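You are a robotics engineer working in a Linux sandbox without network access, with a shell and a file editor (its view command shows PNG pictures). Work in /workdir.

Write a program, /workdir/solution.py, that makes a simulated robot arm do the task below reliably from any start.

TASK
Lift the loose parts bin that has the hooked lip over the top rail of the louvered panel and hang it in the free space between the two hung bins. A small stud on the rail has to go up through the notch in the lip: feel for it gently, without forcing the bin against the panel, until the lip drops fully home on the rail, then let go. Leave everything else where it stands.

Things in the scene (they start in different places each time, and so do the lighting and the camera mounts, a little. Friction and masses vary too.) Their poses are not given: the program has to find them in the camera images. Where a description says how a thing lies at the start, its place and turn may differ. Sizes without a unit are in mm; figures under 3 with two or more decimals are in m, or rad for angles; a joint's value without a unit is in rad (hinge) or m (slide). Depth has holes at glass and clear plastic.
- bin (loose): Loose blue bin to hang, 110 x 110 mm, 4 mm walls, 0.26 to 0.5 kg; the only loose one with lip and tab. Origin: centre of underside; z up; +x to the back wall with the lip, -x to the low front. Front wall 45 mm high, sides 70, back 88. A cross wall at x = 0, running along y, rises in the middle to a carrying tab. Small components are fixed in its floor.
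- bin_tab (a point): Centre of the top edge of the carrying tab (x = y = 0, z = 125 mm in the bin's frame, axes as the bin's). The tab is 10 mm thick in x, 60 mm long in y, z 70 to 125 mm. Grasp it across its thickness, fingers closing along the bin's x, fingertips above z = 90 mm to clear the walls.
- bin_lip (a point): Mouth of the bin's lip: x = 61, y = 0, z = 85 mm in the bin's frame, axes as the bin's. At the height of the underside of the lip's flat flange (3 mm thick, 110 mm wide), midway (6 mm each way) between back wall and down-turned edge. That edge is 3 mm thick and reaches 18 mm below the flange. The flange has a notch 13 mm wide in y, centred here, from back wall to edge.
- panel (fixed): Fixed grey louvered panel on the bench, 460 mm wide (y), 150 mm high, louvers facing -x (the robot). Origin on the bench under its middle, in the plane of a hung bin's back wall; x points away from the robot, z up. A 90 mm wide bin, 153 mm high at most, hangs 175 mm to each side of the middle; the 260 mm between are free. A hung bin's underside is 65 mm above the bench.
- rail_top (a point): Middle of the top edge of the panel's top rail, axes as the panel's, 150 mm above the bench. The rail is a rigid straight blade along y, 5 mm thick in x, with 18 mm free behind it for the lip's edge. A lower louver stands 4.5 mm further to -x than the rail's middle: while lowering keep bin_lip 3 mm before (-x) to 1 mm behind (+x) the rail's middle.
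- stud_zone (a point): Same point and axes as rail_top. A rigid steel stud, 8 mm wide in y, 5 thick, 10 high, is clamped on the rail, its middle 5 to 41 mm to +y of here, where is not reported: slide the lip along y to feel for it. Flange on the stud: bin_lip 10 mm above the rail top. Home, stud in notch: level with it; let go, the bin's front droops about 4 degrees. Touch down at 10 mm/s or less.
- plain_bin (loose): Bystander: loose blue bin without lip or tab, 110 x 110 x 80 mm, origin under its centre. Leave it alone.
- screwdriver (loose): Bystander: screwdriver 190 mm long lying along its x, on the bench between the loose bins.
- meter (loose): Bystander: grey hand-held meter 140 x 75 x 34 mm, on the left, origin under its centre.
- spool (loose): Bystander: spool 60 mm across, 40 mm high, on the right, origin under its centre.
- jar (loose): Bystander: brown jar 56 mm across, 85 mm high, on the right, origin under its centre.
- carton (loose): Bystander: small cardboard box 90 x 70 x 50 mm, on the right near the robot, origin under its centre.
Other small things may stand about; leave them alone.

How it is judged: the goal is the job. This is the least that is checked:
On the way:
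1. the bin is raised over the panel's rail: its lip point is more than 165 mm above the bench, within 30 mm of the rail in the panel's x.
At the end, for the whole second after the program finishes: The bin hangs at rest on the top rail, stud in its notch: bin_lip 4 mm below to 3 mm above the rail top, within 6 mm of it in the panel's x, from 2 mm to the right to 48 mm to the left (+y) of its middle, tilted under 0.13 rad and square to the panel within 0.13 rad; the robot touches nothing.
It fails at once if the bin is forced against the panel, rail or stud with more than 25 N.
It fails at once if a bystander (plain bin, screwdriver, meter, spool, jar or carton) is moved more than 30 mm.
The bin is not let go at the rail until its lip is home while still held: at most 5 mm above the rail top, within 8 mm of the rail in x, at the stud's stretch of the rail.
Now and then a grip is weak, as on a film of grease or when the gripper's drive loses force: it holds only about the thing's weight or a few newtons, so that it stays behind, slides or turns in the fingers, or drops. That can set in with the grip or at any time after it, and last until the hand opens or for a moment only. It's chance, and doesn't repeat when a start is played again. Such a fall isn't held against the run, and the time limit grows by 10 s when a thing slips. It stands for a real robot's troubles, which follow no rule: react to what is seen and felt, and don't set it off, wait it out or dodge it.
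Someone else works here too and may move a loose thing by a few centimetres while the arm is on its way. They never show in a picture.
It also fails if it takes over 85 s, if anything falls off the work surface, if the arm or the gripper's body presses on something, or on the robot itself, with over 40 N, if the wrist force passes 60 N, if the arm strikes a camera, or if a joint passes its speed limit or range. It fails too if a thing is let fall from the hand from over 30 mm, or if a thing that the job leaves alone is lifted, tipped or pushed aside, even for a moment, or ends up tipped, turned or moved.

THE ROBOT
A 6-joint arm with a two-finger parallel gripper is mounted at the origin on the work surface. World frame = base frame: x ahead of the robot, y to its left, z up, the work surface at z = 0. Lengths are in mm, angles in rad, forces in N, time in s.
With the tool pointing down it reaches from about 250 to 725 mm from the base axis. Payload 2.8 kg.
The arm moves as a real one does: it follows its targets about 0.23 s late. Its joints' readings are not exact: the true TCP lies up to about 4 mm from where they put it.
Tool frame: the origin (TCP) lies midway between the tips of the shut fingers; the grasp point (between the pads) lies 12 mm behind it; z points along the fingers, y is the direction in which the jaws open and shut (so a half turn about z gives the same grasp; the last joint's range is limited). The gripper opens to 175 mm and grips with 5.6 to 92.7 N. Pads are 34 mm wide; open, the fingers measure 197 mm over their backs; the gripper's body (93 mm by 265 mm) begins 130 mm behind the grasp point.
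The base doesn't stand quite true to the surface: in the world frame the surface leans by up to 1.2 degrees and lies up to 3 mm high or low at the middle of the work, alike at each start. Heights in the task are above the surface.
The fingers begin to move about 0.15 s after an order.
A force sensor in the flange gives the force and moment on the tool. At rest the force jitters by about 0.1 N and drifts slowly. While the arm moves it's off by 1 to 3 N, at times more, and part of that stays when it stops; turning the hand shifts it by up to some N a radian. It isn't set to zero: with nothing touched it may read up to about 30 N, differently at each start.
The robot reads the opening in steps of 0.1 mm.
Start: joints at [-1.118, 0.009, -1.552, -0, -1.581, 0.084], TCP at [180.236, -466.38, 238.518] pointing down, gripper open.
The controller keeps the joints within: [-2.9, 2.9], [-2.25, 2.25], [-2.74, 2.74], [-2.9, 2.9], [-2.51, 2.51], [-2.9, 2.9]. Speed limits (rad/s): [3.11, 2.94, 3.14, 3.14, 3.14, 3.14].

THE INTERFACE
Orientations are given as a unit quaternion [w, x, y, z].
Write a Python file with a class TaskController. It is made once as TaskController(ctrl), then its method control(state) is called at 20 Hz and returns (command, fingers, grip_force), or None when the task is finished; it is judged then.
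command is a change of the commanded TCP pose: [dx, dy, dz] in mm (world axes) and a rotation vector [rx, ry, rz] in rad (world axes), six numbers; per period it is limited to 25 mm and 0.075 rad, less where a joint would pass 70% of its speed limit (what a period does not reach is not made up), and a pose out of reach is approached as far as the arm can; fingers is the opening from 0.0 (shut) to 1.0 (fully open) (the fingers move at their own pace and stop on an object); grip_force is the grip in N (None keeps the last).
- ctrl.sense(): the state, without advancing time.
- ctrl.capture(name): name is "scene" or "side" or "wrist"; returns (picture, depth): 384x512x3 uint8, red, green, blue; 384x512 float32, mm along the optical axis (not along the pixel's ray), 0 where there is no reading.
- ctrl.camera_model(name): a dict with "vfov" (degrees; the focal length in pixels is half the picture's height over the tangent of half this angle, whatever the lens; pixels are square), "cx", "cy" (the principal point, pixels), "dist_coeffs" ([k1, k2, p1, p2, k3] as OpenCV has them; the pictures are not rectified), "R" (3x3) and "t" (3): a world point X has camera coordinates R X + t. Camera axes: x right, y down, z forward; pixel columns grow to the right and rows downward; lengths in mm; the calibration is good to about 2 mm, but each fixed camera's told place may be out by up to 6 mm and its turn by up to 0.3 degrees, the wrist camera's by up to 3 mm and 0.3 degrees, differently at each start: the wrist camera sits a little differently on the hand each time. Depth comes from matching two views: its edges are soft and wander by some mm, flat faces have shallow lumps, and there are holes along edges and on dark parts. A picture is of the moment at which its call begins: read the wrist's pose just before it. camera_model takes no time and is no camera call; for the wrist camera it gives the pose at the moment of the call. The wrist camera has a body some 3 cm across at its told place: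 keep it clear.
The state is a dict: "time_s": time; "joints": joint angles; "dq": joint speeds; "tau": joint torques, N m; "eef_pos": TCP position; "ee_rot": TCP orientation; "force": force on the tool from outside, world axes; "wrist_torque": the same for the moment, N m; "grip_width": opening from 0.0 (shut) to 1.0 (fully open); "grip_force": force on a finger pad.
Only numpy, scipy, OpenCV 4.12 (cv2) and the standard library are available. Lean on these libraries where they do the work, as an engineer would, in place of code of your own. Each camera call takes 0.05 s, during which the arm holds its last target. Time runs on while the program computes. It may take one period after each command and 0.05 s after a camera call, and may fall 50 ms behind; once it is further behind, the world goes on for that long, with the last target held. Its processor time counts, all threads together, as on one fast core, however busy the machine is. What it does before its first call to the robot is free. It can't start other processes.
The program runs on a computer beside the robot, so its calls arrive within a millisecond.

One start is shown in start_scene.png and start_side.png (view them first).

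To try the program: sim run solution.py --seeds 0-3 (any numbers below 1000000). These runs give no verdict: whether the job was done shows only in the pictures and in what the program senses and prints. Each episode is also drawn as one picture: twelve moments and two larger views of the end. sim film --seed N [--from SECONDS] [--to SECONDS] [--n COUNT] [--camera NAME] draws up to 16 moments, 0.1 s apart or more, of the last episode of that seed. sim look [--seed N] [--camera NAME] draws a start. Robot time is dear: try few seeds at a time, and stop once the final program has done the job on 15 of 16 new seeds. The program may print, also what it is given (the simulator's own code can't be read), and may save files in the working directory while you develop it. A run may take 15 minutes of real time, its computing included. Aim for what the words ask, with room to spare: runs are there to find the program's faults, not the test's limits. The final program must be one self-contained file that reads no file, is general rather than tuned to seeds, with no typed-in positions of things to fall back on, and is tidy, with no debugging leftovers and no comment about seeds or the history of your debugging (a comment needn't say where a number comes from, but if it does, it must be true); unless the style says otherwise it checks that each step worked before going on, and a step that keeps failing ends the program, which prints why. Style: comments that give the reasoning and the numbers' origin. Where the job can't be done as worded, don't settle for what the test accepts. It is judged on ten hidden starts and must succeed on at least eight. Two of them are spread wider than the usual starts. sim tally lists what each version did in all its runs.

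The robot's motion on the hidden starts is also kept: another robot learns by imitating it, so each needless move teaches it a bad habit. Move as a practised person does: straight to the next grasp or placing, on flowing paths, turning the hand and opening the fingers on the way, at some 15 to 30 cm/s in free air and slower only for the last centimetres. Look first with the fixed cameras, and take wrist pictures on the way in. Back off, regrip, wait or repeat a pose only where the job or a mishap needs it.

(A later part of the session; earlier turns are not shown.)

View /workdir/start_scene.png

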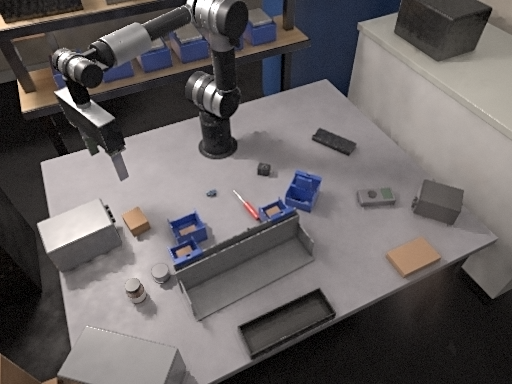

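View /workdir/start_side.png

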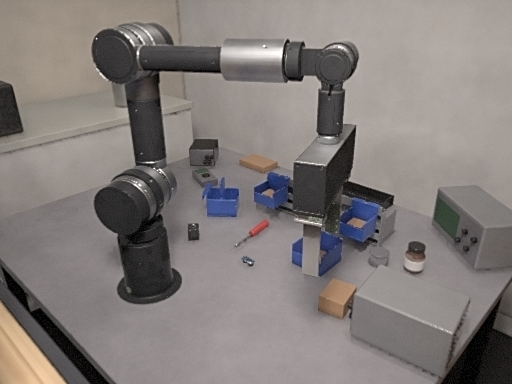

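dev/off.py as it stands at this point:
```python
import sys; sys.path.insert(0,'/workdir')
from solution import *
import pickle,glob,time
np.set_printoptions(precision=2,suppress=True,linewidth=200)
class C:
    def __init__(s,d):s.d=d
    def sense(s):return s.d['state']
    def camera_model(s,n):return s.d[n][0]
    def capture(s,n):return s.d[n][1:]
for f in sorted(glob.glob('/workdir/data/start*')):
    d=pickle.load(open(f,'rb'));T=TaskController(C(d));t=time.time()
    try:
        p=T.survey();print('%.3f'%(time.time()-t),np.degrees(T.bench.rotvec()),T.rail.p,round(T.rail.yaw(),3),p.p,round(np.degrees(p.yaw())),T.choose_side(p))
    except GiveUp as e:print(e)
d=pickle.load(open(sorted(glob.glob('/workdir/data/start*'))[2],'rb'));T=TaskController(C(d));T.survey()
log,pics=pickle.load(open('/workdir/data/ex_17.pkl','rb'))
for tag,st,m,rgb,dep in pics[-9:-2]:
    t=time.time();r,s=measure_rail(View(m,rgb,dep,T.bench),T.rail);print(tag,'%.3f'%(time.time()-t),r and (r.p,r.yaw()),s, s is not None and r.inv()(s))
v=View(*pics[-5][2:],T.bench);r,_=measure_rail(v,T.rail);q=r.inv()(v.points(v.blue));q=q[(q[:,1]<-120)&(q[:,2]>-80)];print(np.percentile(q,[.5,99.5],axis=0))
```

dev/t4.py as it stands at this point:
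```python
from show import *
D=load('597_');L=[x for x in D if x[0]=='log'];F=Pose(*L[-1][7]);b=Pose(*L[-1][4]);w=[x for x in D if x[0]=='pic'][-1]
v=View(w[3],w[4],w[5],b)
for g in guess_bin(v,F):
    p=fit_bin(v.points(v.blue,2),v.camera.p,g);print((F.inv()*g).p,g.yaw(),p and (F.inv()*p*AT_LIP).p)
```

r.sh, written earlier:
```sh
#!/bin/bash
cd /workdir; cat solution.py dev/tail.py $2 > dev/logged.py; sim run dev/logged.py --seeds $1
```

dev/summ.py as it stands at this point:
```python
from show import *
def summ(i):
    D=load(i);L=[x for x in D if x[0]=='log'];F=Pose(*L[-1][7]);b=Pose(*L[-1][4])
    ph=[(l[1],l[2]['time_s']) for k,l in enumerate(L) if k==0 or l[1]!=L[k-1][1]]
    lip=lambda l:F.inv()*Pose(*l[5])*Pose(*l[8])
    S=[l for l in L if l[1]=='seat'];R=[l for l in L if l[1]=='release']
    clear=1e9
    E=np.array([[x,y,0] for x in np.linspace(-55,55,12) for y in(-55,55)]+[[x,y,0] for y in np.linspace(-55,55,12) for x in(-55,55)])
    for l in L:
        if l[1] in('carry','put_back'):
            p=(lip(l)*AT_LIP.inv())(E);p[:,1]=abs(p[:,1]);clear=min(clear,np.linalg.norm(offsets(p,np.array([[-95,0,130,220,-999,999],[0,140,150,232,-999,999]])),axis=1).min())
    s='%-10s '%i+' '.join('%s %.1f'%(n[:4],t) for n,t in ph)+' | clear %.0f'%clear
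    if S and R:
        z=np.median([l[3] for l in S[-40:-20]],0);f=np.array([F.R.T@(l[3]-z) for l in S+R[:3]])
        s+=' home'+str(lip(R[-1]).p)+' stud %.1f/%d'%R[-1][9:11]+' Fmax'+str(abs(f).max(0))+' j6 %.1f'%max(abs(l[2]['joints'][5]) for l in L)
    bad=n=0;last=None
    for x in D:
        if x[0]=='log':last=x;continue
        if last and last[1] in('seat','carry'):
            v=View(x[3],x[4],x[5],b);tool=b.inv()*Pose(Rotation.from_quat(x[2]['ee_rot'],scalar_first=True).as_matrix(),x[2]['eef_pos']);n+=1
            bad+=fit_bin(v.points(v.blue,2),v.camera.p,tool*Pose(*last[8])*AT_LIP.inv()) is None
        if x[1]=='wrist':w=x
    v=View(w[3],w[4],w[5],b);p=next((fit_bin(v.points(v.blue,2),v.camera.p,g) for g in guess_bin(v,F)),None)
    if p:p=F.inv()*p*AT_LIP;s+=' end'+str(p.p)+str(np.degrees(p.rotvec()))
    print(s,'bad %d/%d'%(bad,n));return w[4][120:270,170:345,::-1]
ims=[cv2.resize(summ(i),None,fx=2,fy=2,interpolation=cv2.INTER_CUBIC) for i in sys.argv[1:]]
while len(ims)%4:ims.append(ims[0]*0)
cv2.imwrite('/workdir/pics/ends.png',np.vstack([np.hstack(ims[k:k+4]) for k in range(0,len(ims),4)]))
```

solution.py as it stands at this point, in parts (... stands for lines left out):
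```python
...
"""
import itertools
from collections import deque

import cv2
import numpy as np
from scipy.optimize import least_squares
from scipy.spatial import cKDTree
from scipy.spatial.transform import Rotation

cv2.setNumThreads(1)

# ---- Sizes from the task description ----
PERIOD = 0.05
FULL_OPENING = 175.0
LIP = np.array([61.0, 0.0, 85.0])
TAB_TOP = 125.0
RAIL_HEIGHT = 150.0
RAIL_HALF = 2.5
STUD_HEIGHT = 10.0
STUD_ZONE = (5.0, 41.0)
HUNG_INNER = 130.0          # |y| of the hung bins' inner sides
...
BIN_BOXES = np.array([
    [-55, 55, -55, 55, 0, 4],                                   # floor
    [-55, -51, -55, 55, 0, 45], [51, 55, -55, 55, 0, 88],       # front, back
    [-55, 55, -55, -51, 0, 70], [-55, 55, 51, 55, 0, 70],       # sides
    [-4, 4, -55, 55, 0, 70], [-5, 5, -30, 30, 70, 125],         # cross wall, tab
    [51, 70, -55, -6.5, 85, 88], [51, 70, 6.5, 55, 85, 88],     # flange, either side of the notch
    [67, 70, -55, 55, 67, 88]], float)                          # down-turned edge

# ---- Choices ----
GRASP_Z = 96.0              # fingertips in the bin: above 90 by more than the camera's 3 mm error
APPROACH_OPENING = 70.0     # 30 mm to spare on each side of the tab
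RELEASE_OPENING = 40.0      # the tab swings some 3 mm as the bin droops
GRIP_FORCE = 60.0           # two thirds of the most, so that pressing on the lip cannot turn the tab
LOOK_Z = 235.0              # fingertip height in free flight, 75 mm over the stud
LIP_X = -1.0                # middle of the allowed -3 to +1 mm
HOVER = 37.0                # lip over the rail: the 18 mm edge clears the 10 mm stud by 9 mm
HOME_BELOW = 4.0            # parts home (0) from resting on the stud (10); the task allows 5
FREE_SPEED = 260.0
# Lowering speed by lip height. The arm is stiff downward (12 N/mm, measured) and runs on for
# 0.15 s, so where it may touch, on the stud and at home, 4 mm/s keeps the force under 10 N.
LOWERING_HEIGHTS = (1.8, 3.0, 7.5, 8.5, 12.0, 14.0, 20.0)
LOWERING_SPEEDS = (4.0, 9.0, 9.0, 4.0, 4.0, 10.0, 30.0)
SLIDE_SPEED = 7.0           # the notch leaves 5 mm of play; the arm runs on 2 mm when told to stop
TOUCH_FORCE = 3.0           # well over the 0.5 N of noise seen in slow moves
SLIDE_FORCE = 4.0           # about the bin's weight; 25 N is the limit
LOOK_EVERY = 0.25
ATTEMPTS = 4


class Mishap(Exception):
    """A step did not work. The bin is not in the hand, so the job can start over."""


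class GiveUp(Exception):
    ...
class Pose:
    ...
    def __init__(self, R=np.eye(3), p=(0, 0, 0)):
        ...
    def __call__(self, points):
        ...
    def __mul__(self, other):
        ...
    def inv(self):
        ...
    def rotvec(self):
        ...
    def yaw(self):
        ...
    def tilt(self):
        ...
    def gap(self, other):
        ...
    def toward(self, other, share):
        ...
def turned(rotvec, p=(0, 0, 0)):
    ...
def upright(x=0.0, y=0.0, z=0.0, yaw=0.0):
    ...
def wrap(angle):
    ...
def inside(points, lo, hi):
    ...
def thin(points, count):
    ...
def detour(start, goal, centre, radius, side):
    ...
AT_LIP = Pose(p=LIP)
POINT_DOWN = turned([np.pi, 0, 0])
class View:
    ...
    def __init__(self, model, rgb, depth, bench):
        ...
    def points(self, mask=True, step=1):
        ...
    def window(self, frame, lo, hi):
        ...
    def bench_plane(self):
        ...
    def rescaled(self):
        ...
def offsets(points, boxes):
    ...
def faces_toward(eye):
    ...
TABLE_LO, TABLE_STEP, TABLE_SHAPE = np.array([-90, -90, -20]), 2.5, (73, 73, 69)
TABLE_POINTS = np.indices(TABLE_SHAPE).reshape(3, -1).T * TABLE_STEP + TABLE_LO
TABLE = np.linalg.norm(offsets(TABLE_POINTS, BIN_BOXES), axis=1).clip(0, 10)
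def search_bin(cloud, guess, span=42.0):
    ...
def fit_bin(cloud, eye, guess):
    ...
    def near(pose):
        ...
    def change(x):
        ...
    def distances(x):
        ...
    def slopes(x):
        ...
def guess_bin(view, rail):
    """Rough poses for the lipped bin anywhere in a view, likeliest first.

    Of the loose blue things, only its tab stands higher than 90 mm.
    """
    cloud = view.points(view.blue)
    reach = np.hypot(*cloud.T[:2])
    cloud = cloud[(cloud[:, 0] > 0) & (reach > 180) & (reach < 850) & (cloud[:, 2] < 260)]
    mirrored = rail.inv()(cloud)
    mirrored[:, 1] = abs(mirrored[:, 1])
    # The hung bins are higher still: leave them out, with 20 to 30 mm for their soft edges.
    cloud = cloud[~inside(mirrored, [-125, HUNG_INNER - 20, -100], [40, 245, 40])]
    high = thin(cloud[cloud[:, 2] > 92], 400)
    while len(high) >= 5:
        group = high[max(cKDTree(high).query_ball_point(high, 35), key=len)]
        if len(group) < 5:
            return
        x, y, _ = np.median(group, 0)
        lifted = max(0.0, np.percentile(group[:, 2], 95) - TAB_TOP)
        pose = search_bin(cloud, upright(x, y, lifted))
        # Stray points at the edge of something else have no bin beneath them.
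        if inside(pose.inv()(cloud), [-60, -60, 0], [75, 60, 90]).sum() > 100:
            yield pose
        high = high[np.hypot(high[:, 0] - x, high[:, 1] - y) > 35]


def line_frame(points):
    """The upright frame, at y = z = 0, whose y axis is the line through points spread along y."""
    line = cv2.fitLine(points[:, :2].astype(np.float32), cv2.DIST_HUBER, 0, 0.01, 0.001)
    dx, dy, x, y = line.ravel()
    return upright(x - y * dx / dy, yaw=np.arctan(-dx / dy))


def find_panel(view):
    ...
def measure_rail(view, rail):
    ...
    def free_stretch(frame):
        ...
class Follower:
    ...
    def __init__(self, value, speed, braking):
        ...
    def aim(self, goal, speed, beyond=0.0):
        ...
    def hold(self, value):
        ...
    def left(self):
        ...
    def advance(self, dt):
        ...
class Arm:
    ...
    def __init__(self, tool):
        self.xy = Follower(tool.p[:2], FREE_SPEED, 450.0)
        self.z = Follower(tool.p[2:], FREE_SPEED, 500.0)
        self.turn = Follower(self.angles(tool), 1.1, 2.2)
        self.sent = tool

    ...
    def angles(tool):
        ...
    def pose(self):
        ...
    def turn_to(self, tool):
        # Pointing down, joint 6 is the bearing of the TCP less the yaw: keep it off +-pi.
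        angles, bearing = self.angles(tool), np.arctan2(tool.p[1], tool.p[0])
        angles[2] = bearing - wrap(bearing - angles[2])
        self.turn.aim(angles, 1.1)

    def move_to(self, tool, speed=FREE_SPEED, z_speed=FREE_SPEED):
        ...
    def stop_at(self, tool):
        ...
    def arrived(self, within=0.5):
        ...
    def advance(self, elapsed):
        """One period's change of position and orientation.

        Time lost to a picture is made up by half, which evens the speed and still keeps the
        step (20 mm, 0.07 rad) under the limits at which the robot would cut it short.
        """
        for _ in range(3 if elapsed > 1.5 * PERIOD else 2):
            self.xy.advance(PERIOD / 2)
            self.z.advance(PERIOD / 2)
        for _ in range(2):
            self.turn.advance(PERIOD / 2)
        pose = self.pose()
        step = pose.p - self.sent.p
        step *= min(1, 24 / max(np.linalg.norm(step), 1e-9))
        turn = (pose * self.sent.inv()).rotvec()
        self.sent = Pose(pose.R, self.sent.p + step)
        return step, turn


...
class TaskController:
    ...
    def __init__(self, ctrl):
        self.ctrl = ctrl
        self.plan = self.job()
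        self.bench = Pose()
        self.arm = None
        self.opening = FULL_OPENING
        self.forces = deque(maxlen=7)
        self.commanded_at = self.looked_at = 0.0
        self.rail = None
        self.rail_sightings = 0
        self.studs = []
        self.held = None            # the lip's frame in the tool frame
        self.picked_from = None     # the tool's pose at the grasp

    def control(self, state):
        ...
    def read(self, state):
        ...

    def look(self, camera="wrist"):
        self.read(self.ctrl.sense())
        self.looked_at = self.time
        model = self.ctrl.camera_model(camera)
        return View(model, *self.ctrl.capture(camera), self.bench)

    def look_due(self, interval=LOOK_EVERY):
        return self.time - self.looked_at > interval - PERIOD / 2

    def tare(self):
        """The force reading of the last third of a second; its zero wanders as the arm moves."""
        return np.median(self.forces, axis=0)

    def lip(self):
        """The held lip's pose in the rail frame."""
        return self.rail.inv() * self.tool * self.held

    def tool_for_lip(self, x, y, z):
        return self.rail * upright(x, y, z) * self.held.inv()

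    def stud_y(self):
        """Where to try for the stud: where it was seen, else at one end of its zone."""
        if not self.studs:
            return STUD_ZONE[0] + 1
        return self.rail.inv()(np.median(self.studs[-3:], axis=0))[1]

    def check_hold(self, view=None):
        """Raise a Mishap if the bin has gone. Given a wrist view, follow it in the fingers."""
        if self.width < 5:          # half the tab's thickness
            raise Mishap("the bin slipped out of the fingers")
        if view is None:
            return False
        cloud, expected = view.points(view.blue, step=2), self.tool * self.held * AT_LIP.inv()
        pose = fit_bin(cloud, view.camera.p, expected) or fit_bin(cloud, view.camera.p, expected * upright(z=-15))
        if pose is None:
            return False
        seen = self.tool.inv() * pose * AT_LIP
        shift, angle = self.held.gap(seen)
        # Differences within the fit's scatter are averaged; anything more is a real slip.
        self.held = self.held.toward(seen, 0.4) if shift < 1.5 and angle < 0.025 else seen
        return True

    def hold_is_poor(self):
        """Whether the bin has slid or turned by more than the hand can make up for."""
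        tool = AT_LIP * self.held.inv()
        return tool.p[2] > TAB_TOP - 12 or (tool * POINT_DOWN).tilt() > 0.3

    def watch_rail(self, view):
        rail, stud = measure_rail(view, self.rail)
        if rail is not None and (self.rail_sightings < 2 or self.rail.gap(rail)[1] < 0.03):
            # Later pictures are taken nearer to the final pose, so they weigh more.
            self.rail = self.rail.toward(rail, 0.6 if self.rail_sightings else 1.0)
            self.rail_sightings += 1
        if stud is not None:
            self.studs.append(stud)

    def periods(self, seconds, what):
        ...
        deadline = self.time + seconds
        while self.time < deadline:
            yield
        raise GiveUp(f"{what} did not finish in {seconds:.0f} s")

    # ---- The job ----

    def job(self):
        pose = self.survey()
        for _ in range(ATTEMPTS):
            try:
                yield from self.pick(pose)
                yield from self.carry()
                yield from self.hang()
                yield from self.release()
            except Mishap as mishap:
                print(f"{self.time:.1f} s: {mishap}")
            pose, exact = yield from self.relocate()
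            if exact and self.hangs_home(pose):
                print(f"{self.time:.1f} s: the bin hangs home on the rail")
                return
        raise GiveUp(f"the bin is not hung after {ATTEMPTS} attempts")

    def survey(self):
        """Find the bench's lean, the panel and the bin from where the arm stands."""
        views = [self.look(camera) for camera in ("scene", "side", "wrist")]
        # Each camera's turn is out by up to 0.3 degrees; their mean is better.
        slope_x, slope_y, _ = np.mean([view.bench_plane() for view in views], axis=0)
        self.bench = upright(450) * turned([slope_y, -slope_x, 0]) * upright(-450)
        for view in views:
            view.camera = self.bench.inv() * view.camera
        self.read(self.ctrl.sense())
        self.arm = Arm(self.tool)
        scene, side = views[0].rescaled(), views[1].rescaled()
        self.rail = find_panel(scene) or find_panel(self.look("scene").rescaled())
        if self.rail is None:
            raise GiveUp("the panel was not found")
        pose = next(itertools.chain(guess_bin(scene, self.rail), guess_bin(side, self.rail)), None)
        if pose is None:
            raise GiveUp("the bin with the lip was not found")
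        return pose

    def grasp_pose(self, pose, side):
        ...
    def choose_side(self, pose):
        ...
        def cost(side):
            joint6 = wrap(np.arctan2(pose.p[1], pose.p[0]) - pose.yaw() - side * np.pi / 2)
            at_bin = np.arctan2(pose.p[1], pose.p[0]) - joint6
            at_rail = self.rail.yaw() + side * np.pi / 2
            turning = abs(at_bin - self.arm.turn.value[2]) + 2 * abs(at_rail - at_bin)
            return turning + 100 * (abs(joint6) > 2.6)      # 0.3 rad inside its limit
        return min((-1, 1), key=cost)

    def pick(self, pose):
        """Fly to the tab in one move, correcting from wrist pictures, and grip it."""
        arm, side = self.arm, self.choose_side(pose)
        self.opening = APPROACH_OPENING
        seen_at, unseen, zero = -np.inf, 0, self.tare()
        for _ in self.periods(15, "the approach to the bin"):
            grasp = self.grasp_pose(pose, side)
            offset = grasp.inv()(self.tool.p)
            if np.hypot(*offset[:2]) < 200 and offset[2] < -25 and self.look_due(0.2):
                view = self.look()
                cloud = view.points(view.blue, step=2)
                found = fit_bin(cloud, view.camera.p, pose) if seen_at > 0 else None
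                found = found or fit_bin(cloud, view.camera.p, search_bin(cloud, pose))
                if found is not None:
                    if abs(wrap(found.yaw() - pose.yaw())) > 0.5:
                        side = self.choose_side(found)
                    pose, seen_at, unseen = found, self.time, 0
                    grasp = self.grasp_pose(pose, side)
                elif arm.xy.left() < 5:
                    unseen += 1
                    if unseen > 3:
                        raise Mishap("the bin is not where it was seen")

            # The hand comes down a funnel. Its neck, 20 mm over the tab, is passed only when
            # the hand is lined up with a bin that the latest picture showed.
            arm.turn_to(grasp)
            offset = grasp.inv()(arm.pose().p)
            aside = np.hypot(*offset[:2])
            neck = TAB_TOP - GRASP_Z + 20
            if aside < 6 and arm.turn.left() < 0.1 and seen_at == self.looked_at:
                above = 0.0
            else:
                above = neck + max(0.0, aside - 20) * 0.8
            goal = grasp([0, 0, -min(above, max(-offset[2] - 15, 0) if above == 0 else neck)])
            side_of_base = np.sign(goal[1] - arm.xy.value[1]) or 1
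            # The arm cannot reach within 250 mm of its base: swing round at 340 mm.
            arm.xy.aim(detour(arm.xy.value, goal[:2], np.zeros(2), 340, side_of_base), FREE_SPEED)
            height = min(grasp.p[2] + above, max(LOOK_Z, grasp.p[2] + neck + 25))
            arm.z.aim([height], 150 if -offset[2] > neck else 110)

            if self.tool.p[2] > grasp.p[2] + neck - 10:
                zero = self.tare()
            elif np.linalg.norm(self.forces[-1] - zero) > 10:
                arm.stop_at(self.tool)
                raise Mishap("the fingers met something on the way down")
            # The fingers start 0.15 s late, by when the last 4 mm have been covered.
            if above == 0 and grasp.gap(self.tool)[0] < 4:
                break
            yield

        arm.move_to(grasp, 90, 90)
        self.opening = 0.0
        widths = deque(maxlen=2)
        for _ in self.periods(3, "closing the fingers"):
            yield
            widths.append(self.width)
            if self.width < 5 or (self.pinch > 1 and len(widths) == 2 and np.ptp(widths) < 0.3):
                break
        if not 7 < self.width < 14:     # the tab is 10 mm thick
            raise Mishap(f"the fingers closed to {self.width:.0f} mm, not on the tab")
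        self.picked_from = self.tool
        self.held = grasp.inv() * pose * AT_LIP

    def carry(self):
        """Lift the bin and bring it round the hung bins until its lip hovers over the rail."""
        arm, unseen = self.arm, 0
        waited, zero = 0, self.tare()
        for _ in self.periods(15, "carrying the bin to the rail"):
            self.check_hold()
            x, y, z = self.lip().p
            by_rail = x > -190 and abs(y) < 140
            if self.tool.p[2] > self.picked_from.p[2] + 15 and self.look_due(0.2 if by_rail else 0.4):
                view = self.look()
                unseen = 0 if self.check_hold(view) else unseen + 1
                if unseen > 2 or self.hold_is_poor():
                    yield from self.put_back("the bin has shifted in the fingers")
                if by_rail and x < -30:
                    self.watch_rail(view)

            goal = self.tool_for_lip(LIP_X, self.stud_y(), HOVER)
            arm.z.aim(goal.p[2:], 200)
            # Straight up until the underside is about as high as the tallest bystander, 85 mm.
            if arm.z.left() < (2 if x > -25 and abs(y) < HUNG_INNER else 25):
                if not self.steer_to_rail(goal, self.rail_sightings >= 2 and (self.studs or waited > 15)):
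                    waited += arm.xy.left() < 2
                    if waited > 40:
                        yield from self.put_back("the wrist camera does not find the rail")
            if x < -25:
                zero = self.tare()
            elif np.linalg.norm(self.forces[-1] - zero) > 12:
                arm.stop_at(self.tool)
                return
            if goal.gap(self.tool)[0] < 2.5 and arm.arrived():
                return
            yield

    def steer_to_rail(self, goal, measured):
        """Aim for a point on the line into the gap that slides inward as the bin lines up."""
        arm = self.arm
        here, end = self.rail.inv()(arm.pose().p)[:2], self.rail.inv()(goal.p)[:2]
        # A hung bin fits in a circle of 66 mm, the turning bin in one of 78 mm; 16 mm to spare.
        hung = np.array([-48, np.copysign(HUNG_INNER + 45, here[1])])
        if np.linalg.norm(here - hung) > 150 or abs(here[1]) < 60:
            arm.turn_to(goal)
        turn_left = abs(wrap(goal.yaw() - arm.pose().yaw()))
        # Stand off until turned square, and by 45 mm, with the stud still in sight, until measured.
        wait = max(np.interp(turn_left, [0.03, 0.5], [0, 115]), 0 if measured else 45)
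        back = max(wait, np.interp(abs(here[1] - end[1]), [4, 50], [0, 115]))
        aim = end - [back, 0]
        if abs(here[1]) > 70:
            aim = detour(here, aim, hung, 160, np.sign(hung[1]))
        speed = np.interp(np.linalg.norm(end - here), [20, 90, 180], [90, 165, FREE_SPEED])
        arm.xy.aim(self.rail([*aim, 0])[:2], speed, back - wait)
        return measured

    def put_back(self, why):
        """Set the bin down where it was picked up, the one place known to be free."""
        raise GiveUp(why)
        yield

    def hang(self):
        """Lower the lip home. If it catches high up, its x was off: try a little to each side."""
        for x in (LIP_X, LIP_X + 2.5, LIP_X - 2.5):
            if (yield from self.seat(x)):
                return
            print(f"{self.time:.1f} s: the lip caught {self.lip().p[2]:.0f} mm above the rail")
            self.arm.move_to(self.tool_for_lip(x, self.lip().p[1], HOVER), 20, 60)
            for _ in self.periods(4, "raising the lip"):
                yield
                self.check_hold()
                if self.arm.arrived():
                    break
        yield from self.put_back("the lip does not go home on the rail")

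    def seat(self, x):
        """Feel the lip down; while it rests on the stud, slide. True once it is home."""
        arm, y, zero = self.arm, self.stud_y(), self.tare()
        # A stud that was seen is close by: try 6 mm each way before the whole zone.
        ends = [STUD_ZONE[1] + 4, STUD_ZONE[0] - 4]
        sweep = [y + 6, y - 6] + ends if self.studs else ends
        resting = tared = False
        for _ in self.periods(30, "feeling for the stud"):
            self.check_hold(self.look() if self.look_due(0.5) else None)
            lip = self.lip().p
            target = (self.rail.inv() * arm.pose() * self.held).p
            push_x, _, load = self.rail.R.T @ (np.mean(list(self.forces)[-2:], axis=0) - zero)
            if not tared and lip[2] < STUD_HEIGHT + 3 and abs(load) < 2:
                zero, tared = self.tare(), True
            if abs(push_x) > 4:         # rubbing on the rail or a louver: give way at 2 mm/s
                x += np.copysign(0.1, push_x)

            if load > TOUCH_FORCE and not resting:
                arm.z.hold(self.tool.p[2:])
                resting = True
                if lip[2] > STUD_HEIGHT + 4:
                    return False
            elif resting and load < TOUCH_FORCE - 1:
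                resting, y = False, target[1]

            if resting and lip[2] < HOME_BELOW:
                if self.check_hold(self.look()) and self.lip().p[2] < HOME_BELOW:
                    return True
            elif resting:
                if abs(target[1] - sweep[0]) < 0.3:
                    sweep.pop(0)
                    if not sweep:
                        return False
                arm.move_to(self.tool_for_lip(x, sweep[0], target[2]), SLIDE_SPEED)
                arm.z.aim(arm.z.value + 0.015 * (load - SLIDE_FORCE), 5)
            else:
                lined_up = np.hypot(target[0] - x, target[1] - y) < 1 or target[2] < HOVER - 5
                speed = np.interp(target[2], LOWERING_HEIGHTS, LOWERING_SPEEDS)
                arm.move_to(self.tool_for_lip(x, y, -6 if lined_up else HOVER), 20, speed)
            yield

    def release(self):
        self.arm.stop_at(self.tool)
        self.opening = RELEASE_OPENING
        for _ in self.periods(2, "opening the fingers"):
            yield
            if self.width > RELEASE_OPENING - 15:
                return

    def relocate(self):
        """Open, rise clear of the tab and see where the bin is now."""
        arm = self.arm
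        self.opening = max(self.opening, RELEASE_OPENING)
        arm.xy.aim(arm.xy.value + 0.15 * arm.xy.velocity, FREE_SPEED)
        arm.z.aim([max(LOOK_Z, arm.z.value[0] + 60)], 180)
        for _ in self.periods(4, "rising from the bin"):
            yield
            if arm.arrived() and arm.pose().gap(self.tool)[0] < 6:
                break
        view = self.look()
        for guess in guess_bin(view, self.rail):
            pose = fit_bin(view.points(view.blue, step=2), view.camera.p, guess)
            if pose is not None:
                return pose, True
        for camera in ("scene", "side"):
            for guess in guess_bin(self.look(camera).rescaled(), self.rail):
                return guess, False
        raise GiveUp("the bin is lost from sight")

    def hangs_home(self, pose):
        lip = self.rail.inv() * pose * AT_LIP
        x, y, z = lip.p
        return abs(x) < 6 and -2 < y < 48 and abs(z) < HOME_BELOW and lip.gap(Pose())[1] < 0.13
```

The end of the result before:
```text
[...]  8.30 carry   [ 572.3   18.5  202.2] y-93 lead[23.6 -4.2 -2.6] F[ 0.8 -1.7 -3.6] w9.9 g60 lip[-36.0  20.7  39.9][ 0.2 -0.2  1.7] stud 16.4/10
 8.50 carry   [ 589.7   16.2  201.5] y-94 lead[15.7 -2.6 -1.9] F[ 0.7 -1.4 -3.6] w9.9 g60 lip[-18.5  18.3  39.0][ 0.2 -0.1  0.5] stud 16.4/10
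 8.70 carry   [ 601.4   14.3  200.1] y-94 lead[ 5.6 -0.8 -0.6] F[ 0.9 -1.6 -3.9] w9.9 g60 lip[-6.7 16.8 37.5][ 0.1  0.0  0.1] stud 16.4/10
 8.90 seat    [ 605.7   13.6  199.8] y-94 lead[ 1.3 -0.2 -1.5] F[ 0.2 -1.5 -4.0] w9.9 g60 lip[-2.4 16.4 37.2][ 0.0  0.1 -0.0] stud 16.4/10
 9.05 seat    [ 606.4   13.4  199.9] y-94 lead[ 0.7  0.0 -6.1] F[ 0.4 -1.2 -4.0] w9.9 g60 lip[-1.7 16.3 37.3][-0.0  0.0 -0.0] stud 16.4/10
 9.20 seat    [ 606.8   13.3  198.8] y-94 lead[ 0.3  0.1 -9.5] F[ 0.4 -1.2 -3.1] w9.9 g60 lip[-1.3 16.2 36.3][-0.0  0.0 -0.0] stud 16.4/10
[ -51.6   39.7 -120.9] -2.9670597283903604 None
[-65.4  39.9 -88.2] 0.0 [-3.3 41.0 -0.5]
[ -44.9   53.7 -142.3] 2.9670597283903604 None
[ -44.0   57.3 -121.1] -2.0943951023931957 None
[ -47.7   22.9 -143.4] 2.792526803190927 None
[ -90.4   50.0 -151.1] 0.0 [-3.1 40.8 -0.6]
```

```bash
cd /workdir; python3 - <<'E'
s=open('solution.py').read()
def rep(a,b,n=1):
    global s
    assert s.count(a)>=1,a
    s=s.replace(a,b)
rep('APPROACH_OPENING = 70.0     # 30 mm to spare on each side of the tab','APPROACH_OPENING = 84.0     # 37 mm to spare on each side of the tab, should it be moved late')
rep('''RELEASE_OPENING = 40.0      # the tab swings some 3 mm as the bin droops''','''NARROW_OPENING = 40.0       # beside the tab; it swings some 3 mm as the hung bin droops''')
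rep('RELEASE_OPENING','NARROW_OPENING')
rep('''FREE_SPEED = 260.0
''','''FREE_SPEED = 260.0
TURN_SPEED = 1.25           # with the base swinging against it, joint 6 stays under 70% of its limit
''')
rep('LOOK_EVERY = 0.25\n','')
rep('interval=LOOK_EVERY','interval')
rep('Follower(self.angles(tool), 1.1, 2.2)','Follower(self.angles(tool), TURN_SPEED, 3.0)')
rep('self.turn.aim(angles, 1.1)','self.turn.aim(angles, TURN_SPEED)')
a=s.index('        """One period\'s change');b=s.index('        pose = self.pose()\n        step')
s=s[:a]+'''        """One period's change of position and orientation.

        Time lost to a picture is made up by half, which evens the speed, unless the hand is
        turning fast: the robot cuts short a step that is too quick for a joint.
        """
        catch_up = elapsed > 1.5 * PERIOD and np.linalg.norm(self.turn.velocity) < 0.5
        for _ in range(3 if catch_up else 2):
            for follower in (self.xy, self.z, self.turn):
                follower.advance(PERIOD / 2)
'''+s[b:]

a=s.index('    cloud = view.points(view.blue)\n    reach');b=s.index('def line_frame')
s=s[:a]+'''    # Pixels at the rim of the blue have depths between the bin's and its background's.
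    cloud = view.points(cv2.erode(view.blue.astype(np.uint8), None) > 0)
    reach = np.hypot(*cloud.T[:2])
    cloud = cloud[(cloud[:, 0] > 0) & (reach > 180) & (reach < 850) & (cloud[:, 2] < 260)]
    mirrored = rail.inv()(cloud)
    mirrored[:, 1] = abs(mirrored[:, 1])
    # The hung bins are higher still: leave them out, with 20 to 30 mm for their soft edges.
    cloud = cloud[~inside(mirrored, [-125, HUNG_INNER - 20, -100], [40, 245, 40])]
    high = cloud[cloud[:, 2] > 92]
    for _ in range(6):
        if len(high) < 5:
            return
        top = high[high[:, 2].argmax()]
        in_group = inside(high - top, [-45, -45, -25], [45, 45, 1])
        group, high = high[in_group], high[~in_group]
        if len(group) < 5:
            continue
        x, y, _ = np.median(group, 0)
        raised = np.percentile(group[:, 2], 80) - TAB_TOP
        for z in (raised, 0.0) if raised > 8 else (0.0,):
            pose = search_bin(cloud, upright(x, y, z))
            # Stray points have no bin beneath them.
            if inside(pose.inv()(cloud), [-60, -60, 0], [75, 60, 90]).sum() > 80:
                yield pose


'''+s[b:]
rep('from scipy.spatial import cKDTree\n','')

a=s.index('    def check_hold');b=s.index('    def watch_rail')
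s=s[:a]+'''    def held_bin(self):
        return self.tool * self.held * AT_LIP.inv()

    def check_hold(self, view=None):
        """Raise a Mishap if the bin has gone. Given a wrist view, follow the bin in the fingers
        and tell whether it was seen."""
        if self.width < 5:          # half the tab's thickness
            raise Mishap("the bin slipped out of the fingers")
        if view is None:
            return False
        cloud, pads = view.points(view.blue, step=2), upright(z=GRASP_Z + 12)
        # Between flat pads it can only slide, or turn about its own x.
        for slip in (Pose(), upright(z=-15), turned([0.35, 0, 0]), turned([-0.35, 0, 0])):
            pose = fit_bin(cloud, view.camera.p, self.held_bin() * pads * slip * pads.inv())
            if pose is not None:
                seen = self.tool.inv() * pose * AT_LIP
                shift, angle = self.held.gap(seen)
                # Differences within the fit's scatter are averaged; anything more is real.
                self.held = self.held.toward(seen, 0.4) if shift < 1.5 and angle < 0.025 else seen
                return True
        return False

    def hold_is_off(self, slide, turn):
        """Whether the bin has slid down, or turned, in the fingers by more than this."""
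        tool = AT_LIP * self.held.inv()
        return tool.p[2] > GRASP_Z + slide or (tool * POINT_DOWN).tilt() > turn

'''+s[b:]
rep('''        self.picked_from = None     # the tool's pose at the grasp
''','''        self.free_place = None      # where the bin last stood on the bench
''')
a=s.index('    def job(self)');b=s.index('    def survey')
s=s[:a]+'''    def job(self):
        pose = self.survey()
        for _ in range(ATTEMPTS):
            try:
                yield from self.pick(pose)
                yield from self.lift()
                yield from self.carry()
                yield from self.hang()
                pose = self.held_bin()
                yield from self.release()
                yield from self.rise()
                self.check_hung(pose)
                print(f"{self.time:.1f} s: the bin hangs home on the rail")
                return
            except Mishap as mishap:
                print(f"{self.time:.1f} s: {mishap}")
            yield from self.rise()
            pose = self.relocate()
        raise GiveUp(f"the bin is not hung after {ATTEMPTS} attempts")

'''+s[b:]
a=s.index('    def pick(self');
s=s[:a]+'''    def pick(self, pose):
        """Fly to the tab in one move, correcting from wrist pictures, and grip it."""
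        arm, side = self.arm, self.choose_side(pose)
        grasp = self.grasp_pose(pose, side)
        self.opening = APPROACH_OPENING
        tracking, unseen, zero = False, 0, self.tare()
        for _ in self.periods(15, "the approach to the bin"):
            aside, above = self.bearings(self.tool, grasp)
            if aside < 200 and above > 20 and self.look_due(0.2):
                view = self.look()
                cloud, eye = view.points(view.blue, step=2), view.camera.p
                found = fit_bin(cloud, eye, pose) if tracking else None
                found = found or fit_bin(cloud, eye, search_bin(cloud, pose))
                tracking = found is not None
                if tracking:
                    if abs(wrap(found.yaw() - pose.yaw())) > 0.5:
                        side = self.choose_side(found)
                    pose, grasp, unseen = found, self.grasp_pose(found, side), 0
                elif aside < 20:
                    unseen += 1
                    if unseen > 3:
                        raise Mishap("the bin is not where it was seen")
            self.steer_to_tab(grasp, tracking)

            if above > TAB_TOP - GRASP_Z + 10:
                zero = self.tare()
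            elif np.linalg.norm(self.forces[-1] - zero) > 10:
                arm.stop_at(self.tool)
                raise Mishap("the fingers met something on the way down")
            if aside < 8 and above < TAB_TOP - GRASP_Z:
                self.opening = NARROW_OPENING
            # The fingers start 0.15 s late, by when the last 4 mm have been covered.
            if np.hypot(aside, above) < 4:
                break
            yield

        self.opening = 0.0
        widths = deque(maxlen=2)
        for _ in self.periods(3, "closing the fingers"):
            yield
            widths.append(self.width)
            if self.width < 5 or (self.pinch > 1 and len(widths) == 2 and np.ptp(widths) < 0.3):
                break
        if not 7 < self.width < 14:     # the tab is 10 mm thick
            raise Mishap(f"the fingers closed to {self.width:.0f} mm, not on the tab")
        self.held = grasp.inv() * pose * AT_LIP
        if self.free_place is None or (pose.p[2] < 15 and pose.tilt() < 0.04):
            self.free_place = pose

    @staticmethod
    def bearings(tool, grasp):
        """How far the hand is to the side of a grasp, and above it."""
        x, y, z = grasp.inv()(tool.p)
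        return np.hypot(x, y), -z

    def steer_to_tab(self, grasp, tracking):
        """Come down a funnel, whose neck is passed only when lined up with a bin in sight."""
        arm, neck = self.arm, TAB_TOP - GRASP_Z + 28
        arm.turn_to(grasp)
        aside, above = self.bearings(arm.pose(), grasp)
        if tracking and aside < 6 and arm.turn.left() < 0.1:
            goal = grasp([0, 0, -np.clip(above - 15, 0, neck)])     # along the tab, if that leans
            height = grasp.p[2]
        else:
            goal = grasp([0, 0, -neck])
            height = min(goal[2] + 0.8 * max(0.0, aside - 20), max(LOOK_Z, goal[2] + 25))
        # The arm cannot reach within 250 mm of its base: swing round it at 340 mm.
        side = np.copysign(1, goal[1] - arm.xy.value[1])
        arm.xy.aim(detour(arm.xy.value, goal[:2], np.zeros(2), 340, side), FREE_SPEED)
        arm.z.aim([height], 160 if above > neck else 110)

    def lift(self):
        """Raise the bin straight up until it is free to travel, and see that it has come along."""
        arm, start = self.arm, self.tool.p
        x, y, z = self.lip().p
        hooked = x > -12 and abs(y) < HUNG_INNER and z > -18
        corners = self.rail.inv()(self.held_bin()([[70, 55, 85], [70, -55, 85], [-55, 55, 70],
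                                                   [-55, -55, 70]]))
        # A bin that has fallen close to the panel must come out from under the louvers first.
        back = corners[:, 0].max() + 10
        if not hooked and abs(corners[:, 1]).min() < HUNG_INNER and back > 0:
            arm.xy.aim(arm.xy.value - back * self.rail.R[:2, 0], 40)
        seen = False
        for _ in self.periods(5, "lifting the bin"):
            self.check_hold()
            if arm.xy.left() < 3:
                arm.z.aim([arm.z.value[0] + HOVER - self.lip_target().p[2]], 50 if hooked else 200)
            if self.tool.p[2] > start[2] + 10 and not seen and self.look_due(0.2):
                seen = self.check_hold(self.look())
            # Here a doubtful grip is cheap to renew. 8 mm and 0.1 rad are well over the
            # errors of a sound grasp.
            if seen and not hooked and (self.hold_is_off(8, 0.1) or self.pinch < GRIP_FORCE / 3):
                yield from self.set_down(self.free_place, "the grip is weak")
            # With 25 mm to go, the underside is nearly as high as the tallest bystander (85 mm).
            if arm.xy.left() < 3 and arm.z.left() < (1 if hooked else 25) and self.tool.p[2] > start[2] + 10:
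                return
            yield

    def carry(self):
        """Bring the bin round the hung bins until its lip hovers over the rail."""
        arm, unseen, waited, zero = self.arm, 0, 0, self.tare()
        for _ in self.periods(15, "carrying the bin to the rail"):
            self.check_hold()
            x, y, _ = self.lip().p
            by_rail = x > -190 and abs(y) < 140
            if self.look_due(0.2 if by_rail else 0.4):
                view = self.look()
                unseen = 0 if self.check_hold(view) else unseen + 1
                if unseen > 2 or self.hold_is_off(*WORST_HOLD):
                    yield from self.put_back("the bin has shifted in the fingers")
                if by_rail and x < -30:     # nearer, the bin hides the rail
                    self.watch_rail(view)

            # If the stud does not show within half a second, it will be felt for.
            measured = self.rail_sightings >= 2 and (bool(self.studs) or waited > 8)
            if not measured and arm.xy.left() < 5:
                waited += 1
                if waited > 40:
                    yield from self.put_back("the wrist camera does not find the rail")
            goal = self.tool_for_lip(LIP_X, self.stud_y(), HOVER)
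            self.steer_to_rail(goal, measured)

            if x < -25:
                zero = self.tare()
            elif np.linalg.norm(self.forces[-1] - zero) > 12:
                arm.stop_at(self.tool)
                yield from self.put_back("the bin met the panel sooner than it should")
            if measured and arm.arrived() and goal.gap(self.tool)[0] < 3.5:
                return
            yield

    def steer_to_rail(self, goal, measured):
        """Aim for a point on the line into the gap that slides inward as the bin lines up."""
        arm = self.arm
        here, end = self.rail.inv()(arm.pose().p)[:2], self.rail.inv()(goal.p)[:2]
        turn_left = abs(wrap(goal.yaw() - arm.pose().yaw()))
        # Stand off until turned square, and by 45 mm, with the stud still in sight, until measured.
        wait = max(np.interp(turn_left, [0.03, 0.5], [0, STAND_OFF]), 0 if measured else 45)
        back = max(wait, np.interp(abs(here[1] - end[1]), [4, 50], [0, STAND_OFF]))
        aim = end - [back, 0]
        speed = np.interp(np.linalg.norm(end - here), [20, 90, 180], [90, 165, FREE_SPEED])
        if turn_left > 0.6:     # pace the travel to a long turn, so as not to stop and wait for it
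            speed = min(speed, max(100, np.linalg.norm(aim - here) * TURN_SPEED / (turn_left - 0.5)))
        self.steer_round_hung_bins(aim, goal, speed, back - wait)
        arm.z.aim(goal.p[2:], 200)

    def steer_round_hung_bins(self, aim, tool, speed, beyond=0.0):
        """Head for `aim` (x, y in the rail frame), turning to `tool` where there is room."""
        arm = self.arm
        here = self.rail.inv()(arm.pose().p)[:2]
        side = np.copysign(1, here[1] if abs(here[1]) > 70 else aim[1])
        # A hung bin fits in a circle of 66 mm, the turning bin in one of 78 mm; 20 mm to spare.
        hung = np.array([-48, side * (HUNG_INNER + 45)])
        if np.linalg.norm(here - hung) > 150 or arm.pose().gap(tool)[1] < 0.3:
            arm.turn_to(tool)
        if max(abs(here[1]), abs(aim[1])) > 70:
            aim = detour(here, aim, hung, 164, side * np.sign(abs(here[1]) - abs(aim[1])))
        arm.xy.aim(self.rail([*aim, 0])[:2], speed, beyond)

    def hang(self):
        """Lower the lip home. If it catches high up, its x was off: try a little to each side."""
        for x in (LIP_X, LIP_X + 2.5, LIP_X - 2.5):
            if (yield from self.seat(x)):
                return
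            print(f"{self.time:.1f} s: the lip is stuck {self.lip().p[2]:.0f} mm above the rail")
            yield from self.raise_lip()
        yield from self.put_back("the lip does not go home on the rail")

    def seat(self, x):
        """Feel the lip down; while it rests on the stud, slide. True once it is home."""
        arm, y, zero = self.arm, self.stud_y(), self.tare()
        # A stud that was seen is close by: try 6 mm each way before the whole zone.
        ends = [STUD_ZONE[1] + 6, STUD_ZONE[0] - 6]
        sweep = [y + 6, y - 6] + ends if self.studs else ends
        resting, tared, high_at = False, False, self.time
        for _ in self.periods(30, "feeling for the stud"):
            self.check_hold(self.look() if self.look_due(0.5) else None)
            lip, target = self.lip().p, self.lip_target().p
            if self.hold_is_off(*WORST_HOLD) and lip[2] > 18:
                yield from self.put_back("the bin has shifted in the fingers")
            push_x, _, load = self.rail.R.T @ (np.mean(list(self.forces)[-2:], axis=0) - zero)
            if not tared and lip[2] < STUD_HEIGHT + 3 and abs(load) < 2:
                zero, tared = self.tare(), True
            if abs(push_x) > 4:         # rubbing on the rail or a louver: give way at 2 mm/s
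                x += np.copysign(0.1, push_x)

            if load > TOUCH_FORCE and not resting:
                arm.z.hold(self.tool.p[2:])
                resting = True
                if self.check_hold(self.look()):
                    lip = self.lip().p
                if lip[2] > STUD_HEIGHT + 4:
                    return False
            elif resting and load < TOUCH_FORCE - 1:
                resting, y = False, target[1]
            if lip[2] > HOME_BELOW:
                high_at = self.time

            # A greasy tab slides through the fingers rather than press back, so a lip that
            # pictures show at home for 2 s, twice as long as touching down takes, counts too.
            if lip[2] < HOME_BELOW and (resting or self.time - high_at > 2):
                return True
            if resting:
                if abs(target[1] - sweep[0]) < 0.3:
                    sweep.pop(0)
                    if not sweep:
                        return False
                arm.xy.aim(self.tool_for_lip(x, sweep[0], target[2]).p[:2], SLIDE_SPEED)
                arm.z.aim(arm.z.value + 0.015 * (load - SLIDE_FORCE), 5)
            else:
                lined_up = np.hypot(target[0] - x, target[1] - y) < 1 or target[2] < HOVER - 5
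                speed = np.interp(target[2], LOWERING_HEIGHTS, LOWERING_SPEEDS)
                arm.move_to(self.tool_for_lip(x, y, -6 if lined_up else HOVER), 20, speed)
            yield

    def raise_lip(self):
        """Bring the lip straight up to where its edge clears the stud."""
        self.arm.stop_at(self.arm.pose())
        self.arm.z.aim(self.arm.z.value + max(0.0, HOVER - self.lip_target().p[2]), 60)
        for _ in self.periods(4, "raising the lip"):
            self.check_hold()
            if self.arm.arrived():
                return
            yield

    def put_back(self, why):
        """Take the bin back to where it stood, the one place known to be free."""
        if self.lip().p[0] > -25:
            yield from self.raise_lip()
        goal = self.free_place * AT_LIP * self.held.inv()
        end = self.rail.inv()(goal.p)[:2]
        for _ in self.periods(10, "taking the bin back"):
            self.check_hold()
            x, y, _ = self.rail.inv()(self.arm.pose().p)
            if abs(y) < 70 and abs(end[1]) > 70 and x > -150:       # straight out of the gap first
                self.arm.xy.aim(self.rail([-200, y, 0])[:2], 160, 100)
            else:
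                self.steer_round_hung_bins(end, goal, FREE_SPEED)
                if self.arm.pose().gap(goal)[1] < 0.05 and self.arm.xy.left() < 5:
                    break
            yield
        yield from self.set_down(self.free_place, why)

    def set_down(self, place, why):
        """Lower the bin on to the bench and let go, then start over."""
        arm, zero = self.arm, self.tare()
        for _ in self.periods(8, "setting the bin down"):
            self.check_hold(self.look() if self.look_due(0.3) else None)
            goal = place * AT_LIP * self.held.inv()
            gap = arm.z.value[0] - goal.p[2]
            arm.move_to(upright(z=-4) * goal, 100, np.interp(gap, [6, 40], [10, 120]))
            if self.tool.p[2] > goal.p[2] + 15:
                zero = self.tare()
            elif (self.forces[-1] - zero)[2] > 5 or self.tool.p[2] < goal.p[2] - 1:
                break
            yield
        yield from self.release()
        raise Mishap(why)

    def release(self):
        self.arm.stop_at(self.tool)
        self.opening = NARROW_OPENING
        for _ in self.periods(2, "opening the fingers"):
            yield
            if self.width > NARROW_OPENING - 15:
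                return

    def rise(self):
        """Open, come to a stop and rise clear of the tab, which the fingers overlap by 29 mm."""
        arm = self.arm
        self.opening = max(self.opening, NARROW_OPENING)
        arm.xy.aim(arm.xy.value + 0.15 * arm.xy.velocity, FREE_SPEED)
        arm.turn.aim(arm.turn.value + 0.15 * arm.turn.velocity, TURN_SPEED)
        arm.z.aim([max(self.tool.p[2] + 60, arm.z.value[0])], 180)
        for _ in self.periods(4, "rising from the bin"):
            yield
            if arm.arrived() and arm.pose().gap(self.tool)[0] < 8:
                return

    def check_hung(self, expected):
        view = self.look()
        pose = fit_bin(view.points(view.blue, step=2), view.camera.p, expected)
        if pose is None:
            raise Mishap("the bin is not where it was let go")
        lip = self.rail.inv() * pose * AT_LIP
        if abs(lip.p[0]) > 6 or abs(lip.p[2]) > HOME_BELOW or lip.gap(Pose())[1] > 0.13:
            raise Mishap("the bin does not hang properly")

    def relocate(self):
        """Find the bin after a mishap: under the hand if it is there, else by the fixed cameras."""
        view = self.look()
        for guess in guess_bin(view, self.rail):
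            pose = fit_bin(view.points(view.blue, step=2), view.camera.p, guess)
            if pose is not None:
                return pose
        for camera in ("scene", "side"):
            for guess in guess_bin(self.look(camera).rescaled(), self.rail):
                return guess
        raise GiveUp("the bin is not to be seen standing anywhere")
'''
rep('''    def tool_for_lip(''','''    def lip_target(self):
        """The same for the commanded pose, which leads by 0.23 s."""
        return self.rail.inv() * self.arm.pose() * self.held

    def tool_for_lip(''')
rep('''ATTEMPTS = 4''','''STAND_OFF = 115.0           # this far back from the rail the bin is clear of the hung bins' fronts
WORST_HOLD = (17.0, 0.3)    # slide (12 mm of tab left) and turn that the hand still makes up for
ATTEMPTS = 4''')
open('solution.py','w').write(s)
E
cd dev; python3 off.py | head -6; python3 t4.py
sed -i 's/p=next((fit_bin(v.points(v.blue,2),v.camera.p,g) for g in guess_bin(v,F)),None)/p=next(filter(None,(fit_bin(v.points(v.blue,2),v.camera.p,g) for g in guess_bin(v,F))),None)/' summ.py
cat > h_drop.py <<'E'
# emulate a slip: open the fingers briefly when a condition is first met
def POST(s,st,r):
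    if r is None or s.held is None: return r
    if not hasattr(s,'t_drop') and COND(s): s.t_drop=s.time;print('slip at',s.time,s.lip().p)
    if hasattr(s,'t_drop') and s.n<TICKS:
        s.n+=1;return r[0],OPEN/175,r[2]
    return r
E
(cat h_drop.py; echo 'TICKS=4;OPEN=16;COND=lambda s:abs(s.lip().p[1])<110 and s.lip().p[2]>30') > h1.py; cd ..; ./r.sh 11-12 dev/h1.py
```

```text
0.060 [-0.38 -0.93  0.  ] [645.18 -44.33 150.  ] 0.027 [360.54 308.37   0.  ] -50 1
0.058 [-0.16 -0.74  0.  ] [685.78 -32.98 150.  ] -0.162 [416.5  194.73   0.  ] 70 -1
0.065 [-0.2  -0.87  0.  ] [691.81  61.5  150.  ] 0.144 [ 408.19 -344.24    0.  ] 40 -1
0.059 [-0.17 -0.9  -0.  ] [568.21  26.53 150.  ] -0.124 [ 536.21 -322.5     0.  ] 70 -1
0.058 [-0.22 -0.84 -0.  ] [686.2  -33.43 150.  ] -0.062 [471.46 146.26   0.  ] -40 -1
0.056 [-0.18 -0.81  0.  ] [674.02  58.14 150.  ] -0.123 [448.14 408.6    0.  ] 50 -1
[-65.9  39.4 -88.9] 0.0 [-3.4 41.1 -0.4]
[ -75.8   14.4 -151.1] 0.6981317007977318 [-3.1 41.2 -0.6]
[ -56.0   52.9 -112.2] 0.0 [-3.2 41.0 -0.6]
[ -44.0   53.3 -151.1] 3.141592653589793 None
[ -40.6   59.7 -121.8] -2.0943951023931957 None
[ -46.1   56.5 -151.1] 3.141592653589793 None
[ -46.5   63.8 -118.8] -2.2689280275926285 None
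[ -43.5   51.5 -151.1] 3.141592653589793 None
[ -36.1   -0.5 -122.2] 1.3962634015954636 None
[ -47.3   -6.2 -151.1] 1.5707963267948966 None
[ -35.4   59.2 -151.1] -2.443460952792061 None
seed 11: ran (19.2 s)
  peaks (forces smoothed over 0.04 s; joint_speed as a share of its limit): {'wrist_N': 7.87, 'joint_speed': 0.53}
  printed:
    id 892_569
    slip at 6.25 [-204.49722719  109.34872816   39.07893916]
    6.8 s: the bin slipped out of the fingers
    17.9 s: the bin hangs home on the rail
seed 12: ran (17.95 s)
  peaks (forces smoothed over 0.04 s; joint_speed as a share of its limit): {'wrist_N': 7.19, 'joint_speed': 0.32}
  printed:
    id 465_1486
    slip at 5.9 [-121.72135017 -100.93754011   38.18987233]
    6.5 s: the bin slipped out of the fingers
    16.6 s: the bin hangs home on the rail
seed 11 drawn, picture: /workdir/pics/film_21_11.png
seed 12 drawn, picture: /workdir/pics/film_21_12.png
2 run
```

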